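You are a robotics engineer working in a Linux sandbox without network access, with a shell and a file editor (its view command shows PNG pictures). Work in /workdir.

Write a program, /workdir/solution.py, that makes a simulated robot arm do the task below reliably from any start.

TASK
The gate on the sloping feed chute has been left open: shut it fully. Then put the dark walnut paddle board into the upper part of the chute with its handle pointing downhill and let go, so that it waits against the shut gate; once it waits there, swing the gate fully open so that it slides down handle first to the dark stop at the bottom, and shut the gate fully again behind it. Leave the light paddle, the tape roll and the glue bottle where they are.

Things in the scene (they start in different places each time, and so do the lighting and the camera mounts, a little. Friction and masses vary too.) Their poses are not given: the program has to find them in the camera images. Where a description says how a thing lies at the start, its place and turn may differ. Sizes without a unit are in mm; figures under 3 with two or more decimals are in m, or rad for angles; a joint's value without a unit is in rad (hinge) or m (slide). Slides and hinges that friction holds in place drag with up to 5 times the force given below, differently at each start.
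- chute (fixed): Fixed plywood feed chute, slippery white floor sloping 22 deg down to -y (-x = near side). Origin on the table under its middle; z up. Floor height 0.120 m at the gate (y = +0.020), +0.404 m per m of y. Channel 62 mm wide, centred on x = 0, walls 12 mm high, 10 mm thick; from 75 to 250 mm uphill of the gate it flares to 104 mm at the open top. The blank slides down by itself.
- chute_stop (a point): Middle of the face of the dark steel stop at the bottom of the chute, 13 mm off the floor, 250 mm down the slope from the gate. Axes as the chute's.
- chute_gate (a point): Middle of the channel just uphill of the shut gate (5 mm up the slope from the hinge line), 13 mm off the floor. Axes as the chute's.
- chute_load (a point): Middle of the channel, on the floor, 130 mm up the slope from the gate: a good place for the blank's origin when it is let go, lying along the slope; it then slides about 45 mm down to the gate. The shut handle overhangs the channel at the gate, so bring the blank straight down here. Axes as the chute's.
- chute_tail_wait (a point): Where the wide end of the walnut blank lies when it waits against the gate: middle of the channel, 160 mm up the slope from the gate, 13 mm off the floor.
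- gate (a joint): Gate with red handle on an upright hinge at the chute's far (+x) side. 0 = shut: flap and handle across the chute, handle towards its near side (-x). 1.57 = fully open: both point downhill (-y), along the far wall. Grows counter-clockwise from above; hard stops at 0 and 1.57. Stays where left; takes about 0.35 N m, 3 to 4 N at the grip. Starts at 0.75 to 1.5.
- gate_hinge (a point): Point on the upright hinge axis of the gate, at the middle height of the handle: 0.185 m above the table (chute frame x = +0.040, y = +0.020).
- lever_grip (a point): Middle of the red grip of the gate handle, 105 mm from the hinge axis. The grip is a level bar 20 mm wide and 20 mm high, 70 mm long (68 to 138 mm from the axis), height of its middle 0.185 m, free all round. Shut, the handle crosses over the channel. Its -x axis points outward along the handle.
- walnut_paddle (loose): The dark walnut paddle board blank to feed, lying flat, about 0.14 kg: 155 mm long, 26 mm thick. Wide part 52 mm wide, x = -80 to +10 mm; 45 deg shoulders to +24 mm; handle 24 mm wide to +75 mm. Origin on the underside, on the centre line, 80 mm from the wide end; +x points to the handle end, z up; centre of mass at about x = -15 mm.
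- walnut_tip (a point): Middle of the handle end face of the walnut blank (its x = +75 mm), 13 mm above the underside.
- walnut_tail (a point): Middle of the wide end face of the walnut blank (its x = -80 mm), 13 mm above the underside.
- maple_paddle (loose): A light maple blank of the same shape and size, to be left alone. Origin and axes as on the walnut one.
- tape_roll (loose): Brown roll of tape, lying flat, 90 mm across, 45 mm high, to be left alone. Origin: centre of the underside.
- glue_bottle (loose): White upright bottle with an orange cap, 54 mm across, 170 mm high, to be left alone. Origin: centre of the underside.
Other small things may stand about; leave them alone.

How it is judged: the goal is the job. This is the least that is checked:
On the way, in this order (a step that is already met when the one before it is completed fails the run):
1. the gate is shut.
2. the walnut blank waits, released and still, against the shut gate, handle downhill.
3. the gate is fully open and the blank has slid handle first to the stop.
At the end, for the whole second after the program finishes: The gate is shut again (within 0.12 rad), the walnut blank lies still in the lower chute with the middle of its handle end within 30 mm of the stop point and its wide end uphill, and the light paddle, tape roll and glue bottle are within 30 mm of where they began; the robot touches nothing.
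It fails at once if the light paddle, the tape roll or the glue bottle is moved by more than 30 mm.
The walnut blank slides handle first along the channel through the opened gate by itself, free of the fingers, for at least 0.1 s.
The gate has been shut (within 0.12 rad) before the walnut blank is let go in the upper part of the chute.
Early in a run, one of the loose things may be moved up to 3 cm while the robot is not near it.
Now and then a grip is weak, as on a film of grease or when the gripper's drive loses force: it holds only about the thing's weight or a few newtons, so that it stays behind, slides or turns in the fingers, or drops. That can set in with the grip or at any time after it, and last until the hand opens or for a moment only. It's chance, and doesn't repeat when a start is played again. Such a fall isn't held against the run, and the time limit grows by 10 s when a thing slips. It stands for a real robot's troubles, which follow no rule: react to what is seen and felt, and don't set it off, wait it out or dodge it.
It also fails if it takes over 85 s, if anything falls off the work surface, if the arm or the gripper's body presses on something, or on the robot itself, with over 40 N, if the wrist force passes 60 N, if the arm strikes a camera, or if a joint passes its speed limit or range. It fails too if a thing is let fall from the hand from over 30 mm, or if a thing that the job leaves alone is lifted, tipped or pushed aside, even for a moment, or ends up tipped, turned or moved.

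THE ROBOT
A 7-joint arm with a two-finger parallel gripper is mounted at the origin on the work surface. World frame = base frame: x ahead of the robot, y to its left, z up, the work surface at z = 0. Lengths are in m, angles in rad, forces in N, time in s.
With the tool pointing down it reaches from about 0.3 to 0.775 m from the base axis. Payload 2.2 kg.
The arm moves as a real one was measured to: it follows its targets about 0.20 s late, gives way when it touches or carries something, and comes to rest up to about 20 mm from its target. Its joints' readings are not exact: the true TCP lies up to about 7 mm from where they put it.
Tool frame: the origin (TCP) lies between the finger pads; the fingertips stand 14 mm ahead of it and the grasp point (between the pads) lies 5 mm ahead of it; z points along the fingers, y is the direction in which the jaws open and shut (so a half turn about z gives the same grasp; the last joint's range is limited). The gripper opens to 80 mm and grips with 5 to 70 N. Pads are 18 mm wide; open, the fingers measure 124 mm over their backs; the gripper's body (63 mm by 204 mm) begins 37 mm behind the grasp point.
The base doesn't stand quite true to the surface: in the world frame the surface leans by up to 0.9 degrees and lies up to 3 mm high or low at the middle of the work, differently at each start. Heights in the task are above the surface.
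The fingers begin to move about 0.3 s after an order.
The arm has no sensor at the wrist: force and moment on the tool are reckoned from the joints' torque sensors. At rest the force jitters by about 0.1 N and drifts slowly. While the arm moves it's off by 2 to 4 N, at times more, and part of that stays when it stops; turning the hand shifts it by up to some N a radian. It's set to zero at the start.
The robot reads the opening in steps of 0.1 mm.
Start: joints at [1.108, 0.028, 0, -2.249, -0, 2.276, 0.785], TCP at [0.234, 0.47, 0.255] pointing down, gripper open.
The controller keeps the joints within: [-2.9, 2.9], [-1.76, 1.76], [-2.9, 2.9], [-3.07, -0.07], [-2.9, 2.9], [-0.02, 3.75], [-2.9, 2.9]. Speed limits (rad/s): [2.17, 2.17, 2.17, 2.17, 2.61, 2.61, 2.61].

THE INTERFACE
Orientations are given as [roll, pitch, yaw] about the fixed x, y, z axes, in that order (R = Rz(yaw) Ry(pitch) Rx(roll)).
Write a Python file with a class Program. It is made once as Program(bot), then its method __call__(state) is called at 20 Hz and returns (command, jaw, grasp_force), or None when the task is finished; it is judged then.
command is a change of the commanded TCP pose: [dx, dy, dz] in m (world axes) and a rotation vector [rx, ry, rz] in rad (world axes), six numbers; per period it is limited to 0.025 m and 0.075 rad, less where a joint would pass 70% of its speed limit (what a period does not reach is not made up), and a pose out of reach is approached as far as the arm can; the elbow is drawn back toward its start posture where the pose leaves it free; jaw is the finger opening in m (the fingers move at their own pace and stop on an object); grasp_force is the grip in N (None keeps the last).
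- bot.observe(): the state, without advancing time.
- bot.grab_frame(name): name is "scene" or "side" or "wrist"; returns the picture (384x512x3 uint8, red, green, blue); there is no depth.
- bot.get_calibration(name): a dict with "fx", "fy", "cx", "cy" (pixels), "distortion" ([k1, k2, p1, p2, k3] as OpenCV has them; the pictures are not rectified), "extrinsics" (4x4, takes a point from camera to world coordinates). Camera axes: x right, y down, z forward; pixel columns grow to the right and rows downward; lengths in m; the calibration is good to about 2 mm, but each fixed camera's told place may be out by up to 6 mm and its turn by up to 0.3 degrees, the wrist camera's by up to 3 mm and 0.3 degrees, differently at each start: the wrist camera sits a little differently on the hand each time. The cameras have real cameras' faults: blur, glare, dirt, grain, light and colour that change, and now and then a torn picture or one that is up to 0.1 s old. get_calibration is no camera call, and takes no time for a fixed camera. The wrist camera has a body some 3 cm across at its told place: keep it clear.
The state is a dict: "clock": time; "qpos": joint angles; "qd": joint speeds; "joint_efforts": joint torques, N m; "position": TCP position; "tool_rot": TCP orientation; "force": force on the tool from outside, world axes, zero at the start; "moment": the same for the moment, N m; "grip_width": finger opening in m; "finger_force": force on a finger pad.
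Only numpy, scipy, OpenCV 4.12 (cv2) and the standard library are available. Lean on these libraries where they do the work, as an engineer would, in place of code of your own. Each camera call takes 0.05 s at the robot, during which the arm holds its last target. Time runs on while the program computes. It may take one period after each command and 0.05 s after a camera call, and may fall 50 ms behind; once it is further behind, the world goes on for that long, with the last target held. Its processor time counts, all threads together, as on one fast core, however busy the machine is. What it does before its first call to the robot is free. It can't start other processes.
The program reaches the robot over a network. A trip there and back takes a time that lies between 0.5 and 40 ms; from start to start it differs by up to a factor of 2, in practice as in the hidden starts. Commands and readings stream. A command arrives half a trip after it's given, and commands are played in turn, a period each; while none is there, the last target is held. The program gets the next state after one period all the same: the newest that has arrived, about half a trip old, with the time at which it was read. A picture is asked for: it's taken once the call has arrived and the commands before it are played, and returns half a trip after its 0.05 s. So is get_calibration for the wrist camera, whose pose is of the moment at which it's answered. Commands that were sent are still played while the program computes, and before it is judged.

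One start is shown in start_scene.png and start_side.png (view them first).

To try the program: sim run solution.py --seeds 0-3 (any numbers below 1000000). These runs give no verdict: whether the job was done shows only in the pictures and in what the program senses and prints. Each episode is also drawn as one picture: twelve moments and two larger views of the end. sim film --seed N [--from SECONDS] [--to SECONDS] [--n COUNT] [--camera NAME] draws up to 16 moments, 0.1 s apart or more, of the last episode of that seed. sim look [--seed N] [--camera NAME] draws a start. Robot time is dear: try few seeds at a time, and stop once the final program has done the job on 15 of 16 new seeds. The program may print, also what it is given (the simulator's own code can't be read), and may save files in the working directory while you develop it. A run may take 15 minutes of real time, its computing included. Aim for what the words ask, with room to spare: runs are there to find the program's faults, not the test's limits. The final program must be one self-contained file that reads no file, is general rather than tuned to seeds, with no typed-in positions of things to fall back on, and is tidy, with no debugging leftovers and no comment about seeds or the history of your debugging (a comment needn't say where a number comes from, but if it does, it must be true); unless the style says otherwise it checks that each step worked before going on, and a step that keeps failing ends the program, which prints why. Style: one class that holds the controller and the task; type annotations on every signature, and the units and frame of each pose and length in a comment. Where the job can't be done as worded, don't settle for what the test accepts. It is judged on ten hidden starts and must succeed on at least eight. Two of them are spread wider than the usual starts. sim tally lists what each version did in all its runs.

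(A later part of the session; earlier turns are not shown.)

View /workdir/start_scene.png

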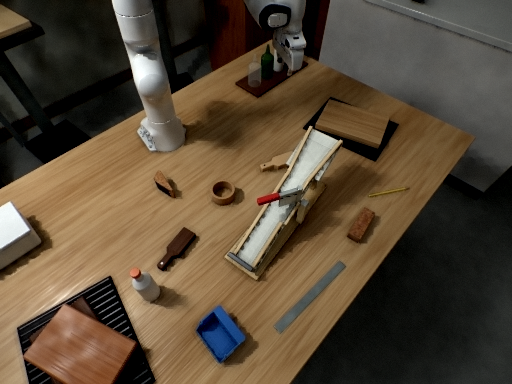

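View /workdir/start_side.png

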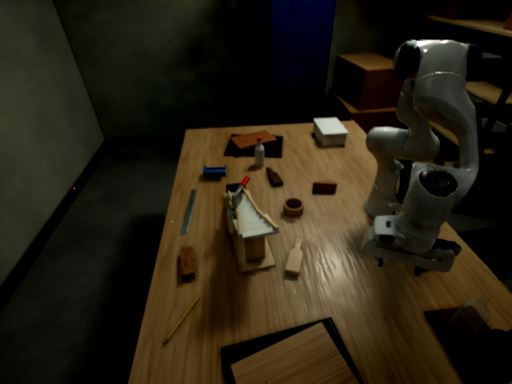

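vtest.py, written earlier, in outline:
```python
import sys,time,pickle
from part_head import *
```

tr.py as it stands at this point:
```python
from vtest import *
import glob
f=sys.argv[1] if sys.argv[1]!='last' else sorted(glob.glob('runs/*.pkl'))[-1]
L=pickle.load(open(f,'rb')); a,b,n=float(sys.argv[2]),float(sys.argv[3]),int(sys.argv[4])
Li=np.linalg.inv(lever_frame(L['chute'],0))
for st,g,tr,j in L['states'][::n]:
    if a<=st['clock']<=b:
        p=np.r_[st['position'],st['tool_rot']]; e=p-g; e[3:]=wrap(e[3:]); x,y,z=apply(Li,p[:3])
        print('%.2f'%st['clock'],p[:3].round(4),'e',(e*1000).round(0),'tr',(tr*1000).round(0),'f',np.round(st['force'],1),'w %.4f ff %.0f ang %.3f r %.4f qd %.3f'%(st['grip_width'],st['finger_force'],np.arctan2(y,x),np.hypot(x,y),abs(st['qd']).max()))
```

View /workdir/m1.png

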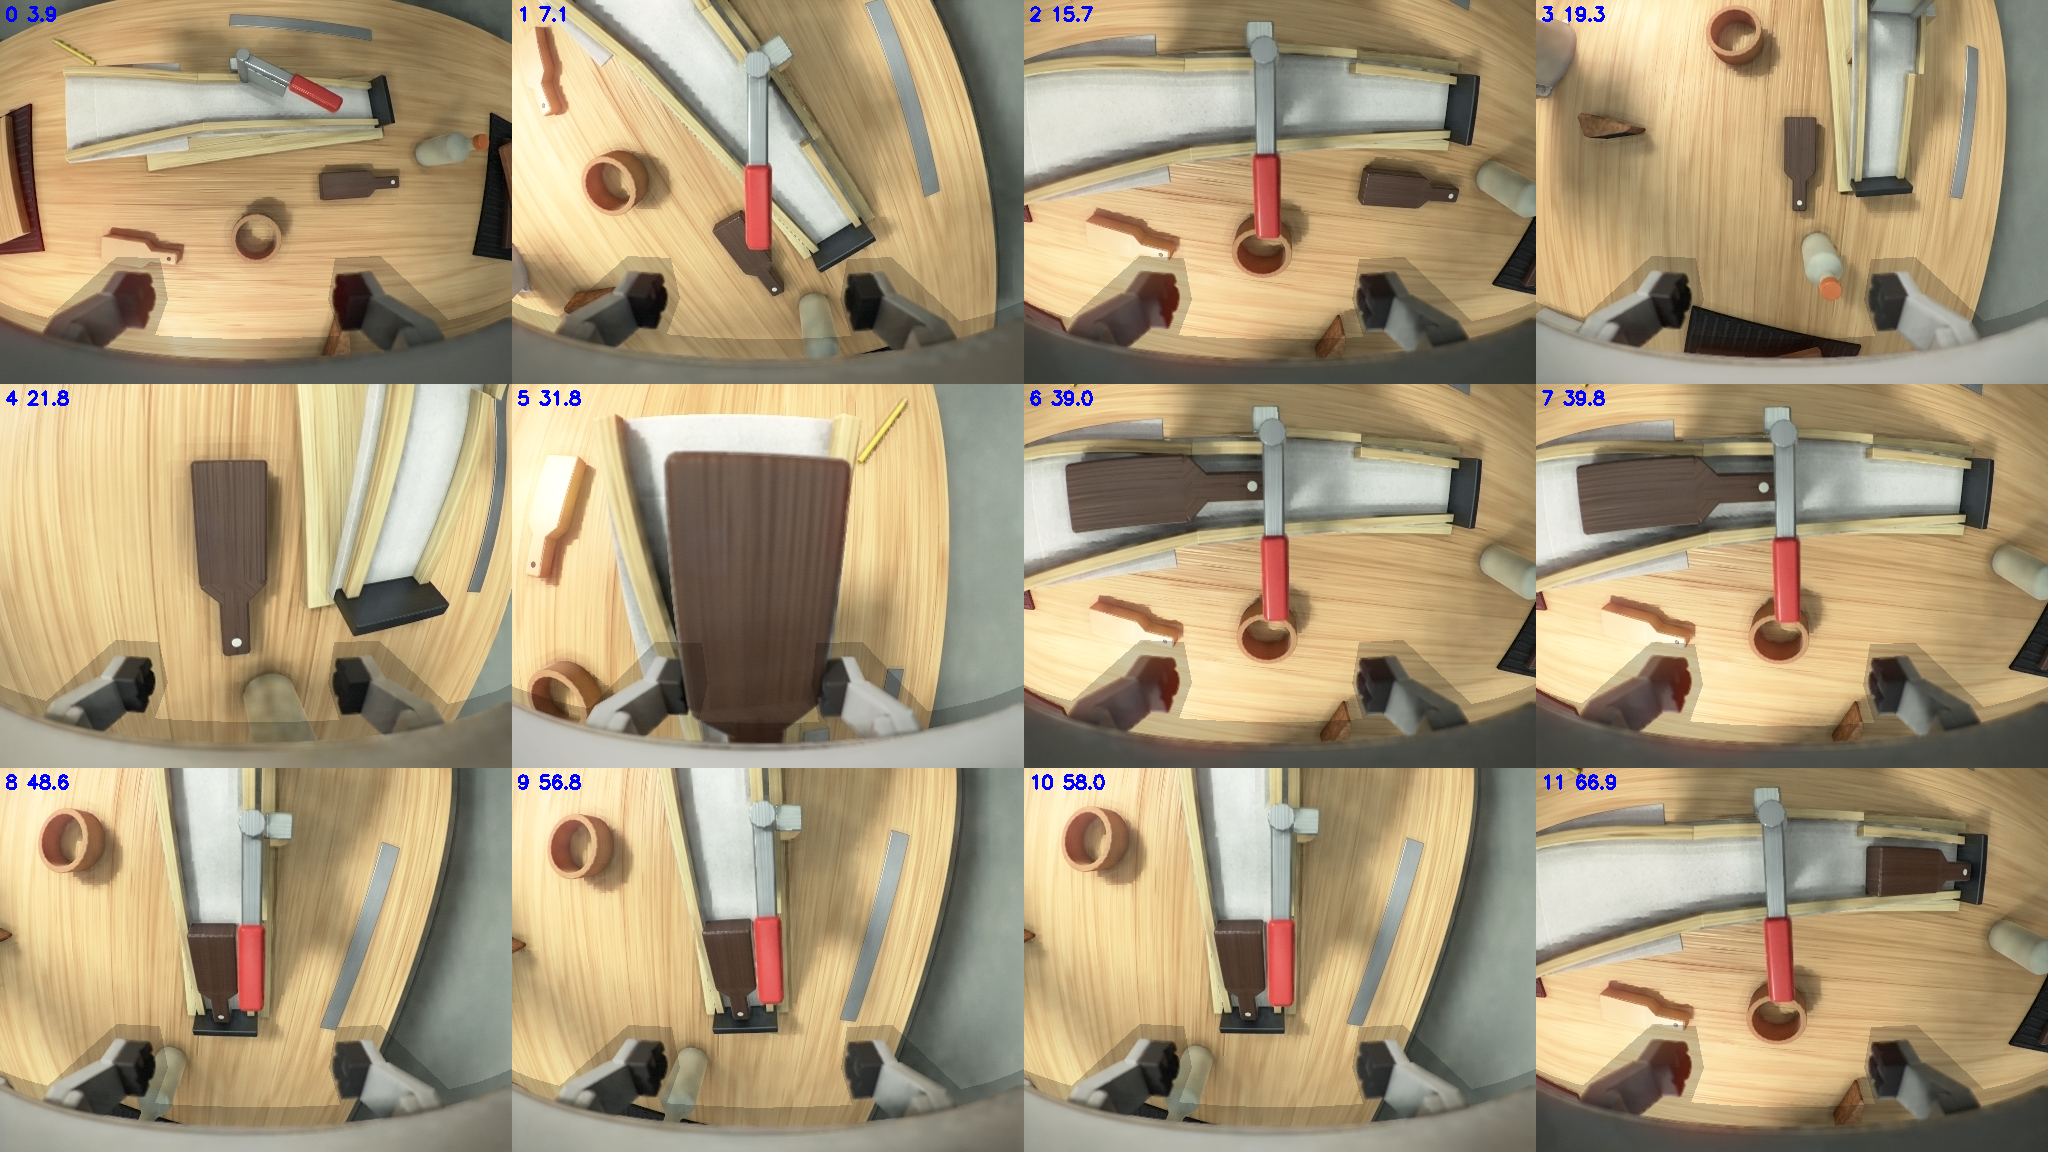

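```bash
cd /workdir; cat > bfit.py <<'E'
from vtest import *
import glob
def ins(d):
    o=np.array(BLANK_OUTLINE); e=np.roll(o,-1,0)-o; n=np.c_[e[:,1],-e[:,0]]; n/=np.linalg.norm(n,axis=1)[:,None]; m=np.roll(n,1,0)
    return tuple(map(tuple,o-d*(n+m)/(1+(n*m).sum(1))[:,None]))
S=[]
fr,_=pickle.load(open('data/ex_0.pkl','rb'))
for k in (7,9):
    n,im,c,st=fr[k]; S.append(make_shot(im,c,frame_of(np.r_[st['position'],st['tool_rot']]),st['grip_width']))
L=pickle.load(open(sorted(glob.glob('runs/*.pkl'))[0],'rb'))
for k in (3,4): S.append(make_shot(*L['shots'][k][1:]))
for shot in S:
    b,q=find_blank(shot,frame_of((.52,0,0,0,0,0)),(.33,.4))
    for d in (0,.0003,.0006,.001):
        E=prism_edges(ins(d),0,.026,.005)
        p,s=fit(shot,[(lambda p:b@frame_of(p),E,'dark')],np.zeros(6),np.array([.01,.01,.03,.01,.01,.1]),(6,4,3),.5)
        B=b@frame_of(p); pt,px,nm,_=match_edges(shot,B,E,'dark',3); r=((project(shot,apply(B,pt))-px)*nm).sum(1)
        print(d,pose_of(B),np.sqrt(np.mean(np.minimum(r**2,1))).round(3),shot['eye'][2].round(2))
E
python3 bfit.py
```

```text
0 [ 0.4563 -0.179  -0.0008  0.0001 -0.0001 -1.0061] 0.445 0.43
0.0003 [ 0.4566 -0.1789  0.0016  0.0008 -0.     -1.0057] 0.434 0.43
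0.0006 [ 0.4569 -0.1788  0.0041  0.0015  0.     -1.006 ] 0.443 0.43
0.001 [ 0.4575 -0.1788  0.0078  0.0024  0.0001 -1.0063] 0.479 0.43
0 [ 0.4559 -0.1748 -0.0007 -0.0016  0.     -1.0017] 0.45 0.33
0.0003 [ 0.4562 -0.1747  0.0012 -0.0006  0.0002 -1.0015] 0.424 0.33
0.0006 [ 0.4565 -0.1746  0.003   0.0006  0.0003 -1.0015] 0.424 0.33
0.001 [ 0.457  -0.1746  0.0057  0.0019  0.0004 -1.0017] 0.463 0.33
0 [ 0.5408 -0.2345 -0.0008 -0.0015  0.0009 -1.5334] 0.471 0.46
0.0003 [ 0.5407 -0.2345  0.0021 -0.0018  0.001  -1.5326] 0.513 0.46
0.0006 [ 0.5406 -0.2346  0.0052 -0.002   0.0009 -1.5318] 0.562 0.46
0.001 [ 0.5404 -0.2349  0.0111 -0.0022  0.0008 -1.5305] 0.604 0.46
0 [ 0.5433 -0.2241 -0.0022  0.0031 -0.0057 -1.5202] 0.423 0.21
0.0003 [ 0.5431 -0.2237 -0.0009  0.0025 -0.0039 -1.5202] 0.289 0.21
0.0006 [ 0.543  -0.2234  0.0006  0.0017 -0.002  -1.52  ] 0.233 0.21
0.001 [ 0.5427 -0.223   0.0028  0.0004 -0.0009 -1.5199] 0.32 0.21
```

```bash
cd /workdir; python3 tr.py last 17.8 20.0 2; python3 - <<'E'
from vtest import *
import glob
L=pickle.load(open(sorted(glob.glob('runs/*.pkl'))[0],'rb'))
for k in range(5):
    t,im,c,tool,j=L['shots'][k]; shot=make_shot(im,c,tool,j)
    b,q=find_blank(shot,frame_of((.52,0,0,0,0,0)),(.33,.4)); print(k,pose_of(b),q,pose_of(np.linalg.inv(tool)@c['extrinsics']))
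    if k==3:
        print(fit(shot,[(slope_frame, WALL_EDGES, "wood"), (slope_frame, STOP_EDGES, "dark")],L['chute'],np.array([.02,.02,.003,.003,.003,.1]),(12,8,6,4,3),.4))
E
```

```text
17.88 [ 0.5217 -0.2431  0.3634] e [  -4.   23.   -5.    7.   25. -138.] tr [ 0. -4.  3. -0. -9. 18.] f [ 1.4  0.9 -1. ] w 0.0800 ff 0 ang 0.881 r 0.2937 qd 0.815
17.98 [ 0.5201 -0.2532  0.3655] e [  -5.   18.   -4.    9.   20. -104.] tr [ 0. -4.  3. -1. -9. 19.] f [ 0.3  1.7 -0.6] w 0.0800 ff 0 ang 0.895 r 0.3031 qd 0.664
18.07 [ 0.5191 -0.2616  0.367 ] e [ -5.  11.  -3.  10.  14. -66.] tr [ 1. -4.  3. -1. -9. 19.] f [-0.3  2.3  0.6] w 0.0800 ff 0 ang 0.906 r 0.3108 qd 0.499
18.18 [ 0.5188 -0.268   0.3681] e [ -6.   4.  -2.  11.   9. -33.] tr [  2.  -4.   3.  -3. -10.  21.] f [ 2.   0.8 -0.4] w 0.0800 ff 0 ang 0.916 r 0.3164 qd 0.323
18.27 [ 0.5194 -0.2716  0.3686] e [ -5.   1.  -1.  11.   6. -14.] tr [  3.  -4.   4.  -5. -11.  24.] f [ 2.2  2.3 -0.6] w 0.0800 ff 0 ang 0.924 r 0.3192 qd 0.146
18.38 [ 0.5209 -0.2726  0.3688] e [-4. -0. -1. 10.  4. -4.] tr [  4.  -4.   4.  -7. -12.  25.] f [0.6 2.  0.2] w 0.0800 ff 0 ang 0.929 r 0.3193 qd 0.081
18.48 [ 0.5227 -0.2723  0.369 ] e [-2.  0. -1.  9.  3.  2.] tr [  4.  -4.   4.  -8. -12.  25.] f [ 0.3  1.2 -0.8] w 0.0800 ff 0 ang 0.934 r 0.3181 qd 0.071
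18.57 [ 0.5243 -0.2717  0.3692] e [-0.  1. -1.  7.  3.  6.] tr [  4.  -4.   4.  -8. -12.  25.] f [ 1.6  1.7 -1.9] w 0.0800 ff 0 ang 0.937 r 0.3168 qd 0.070
18.68 [ 0.5252 -0.2715  0.3695] e [ 1.  1. -1.  6.  2.  8.] tr [  4.  -4.   4.  -8. -12.  25.] f [ 2.8  1.2 -0.5] w 0.0800 ff 0 ang 0.939 r 0.3162 qd 0.061
18.77 [ 0.5254 -0.2716  0.3696] e [ 1.  1. -0.  6.  1.  8.] tr [  4.  -4.   4.  -8. -12.  25.] f [ 2.5  1.  -1.7] w 0.0800 ff 0 ang 0.940 r 0.3161 qd 0.057
18.88 [ 0.5255 -0.2717  0.3697] e [ 1.  1. -0.  5.  1.  8.] tr [  4.  -4.   4.  -8. -12.  25.] f [ 2.5  0.5 -1. ] w 0.0800 ff 0 ang 0.940 r 0.3162 qd 0.055
18.98 [ 0.5255 -0.2718  0.3698] e [ 1.  1. -0.  4. -0.  8.] tr [  4.  -4.   4.  -8. -12.  25.] f [ 2.6 -0.2 -0.5] w 0.0800 ff 0 ang 0.941 r 0.3162 qd 0.053
19.07 [ 0.5255 -0.2717  0.3698] e [ 1.  1. -0.  4. -1.  8.] tr [  4.  -4.   4.  -8. -12.  25.] f [ 2.4 -0.6 -0.9] w 0.0800 ff 0 ang 0.941 r 0.3162 qd 0.051
19.18 [ 0.5256 -0.2717  0.3698] e [ 1.  1. -0.  3. -2.  9.] tr [  4.  -4.   4.  -8. -12.  25.] f [ 2.2 -0.5 -0.2] w 0.0800 ff 0 ang 0.941 r 0.3161 qd 0.050
19.27 [ 0.5257 -0.2715  0.3698] e [ 1.  1. -0.  3. -3.  9.] tr [  4.  -4.   4.  -8. -12.  25.] f [ 2.7 -0.5 -0.7] w 0.0800 ff 0 ang 0.941 r 0.3160 qd 0.047
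19.82 [ 0.5257 -0.2715  0.3698] e [  0.  -2.   5.  15. -21.  10.] tr [  4.  -4.   4.  -9. -11.  23.] f [ 2.4 -0.7 -1. ] w 0.0800 ff 0 ang 0.941 r 0.3159 qd 0.001
19.92 [ 0.5258 -0.2713  0.3698] e [ -2.  -9.  18.  48. -62.  11.] tr [  4.  -4.   3. -10.  -9.  22.] f [ 2.5 -0.9 -0.8] w 0.0800 ff 0 ang 0.941 r 0.3157 qd 0.012
0 [ 0.5221 -0.2108 -0.0006  0.0001  0.0011 -1.5315] 1.0 [ 0.0777  0.0036 -0.0781 -0.3693  0.0014  1.5742]
1 [ 0.5413 -0.2283 -0.0011 -0.0004  0.001  -1.5395] 0.8241758241758241 [ 0.0776  0.0035 -0.0781 -0.3691  0.0004  1.5694]
2 [ 0.5414 -0.2256 -0.0016 -0.001   0.0004 -1.5366] 0.978021978021978 [ 0.0776  0.0034 -0.078  -0.3692  0.0004  1.5695]
3 [ 0.5408 -0.2345 -0.0002 -0.0007  0.0005 -1.5338] 0.9879518072289156 [ 0.0776  0.0035 -0.0782 -0.3682  0.0012  1.5707]
(array([ 0.6466, -0.0337, -0.0012, -0.0038, -0.0068,  0.1082]), [1.0, 1.0])
4 [ 0.5432 -0.224  -0.0019  0.0016 -0.0029 -1.52  ] 0.9759036144578314 [ 0.0776  0.0036 -0.0782 -0.3689  0.0016  1.5714]
```

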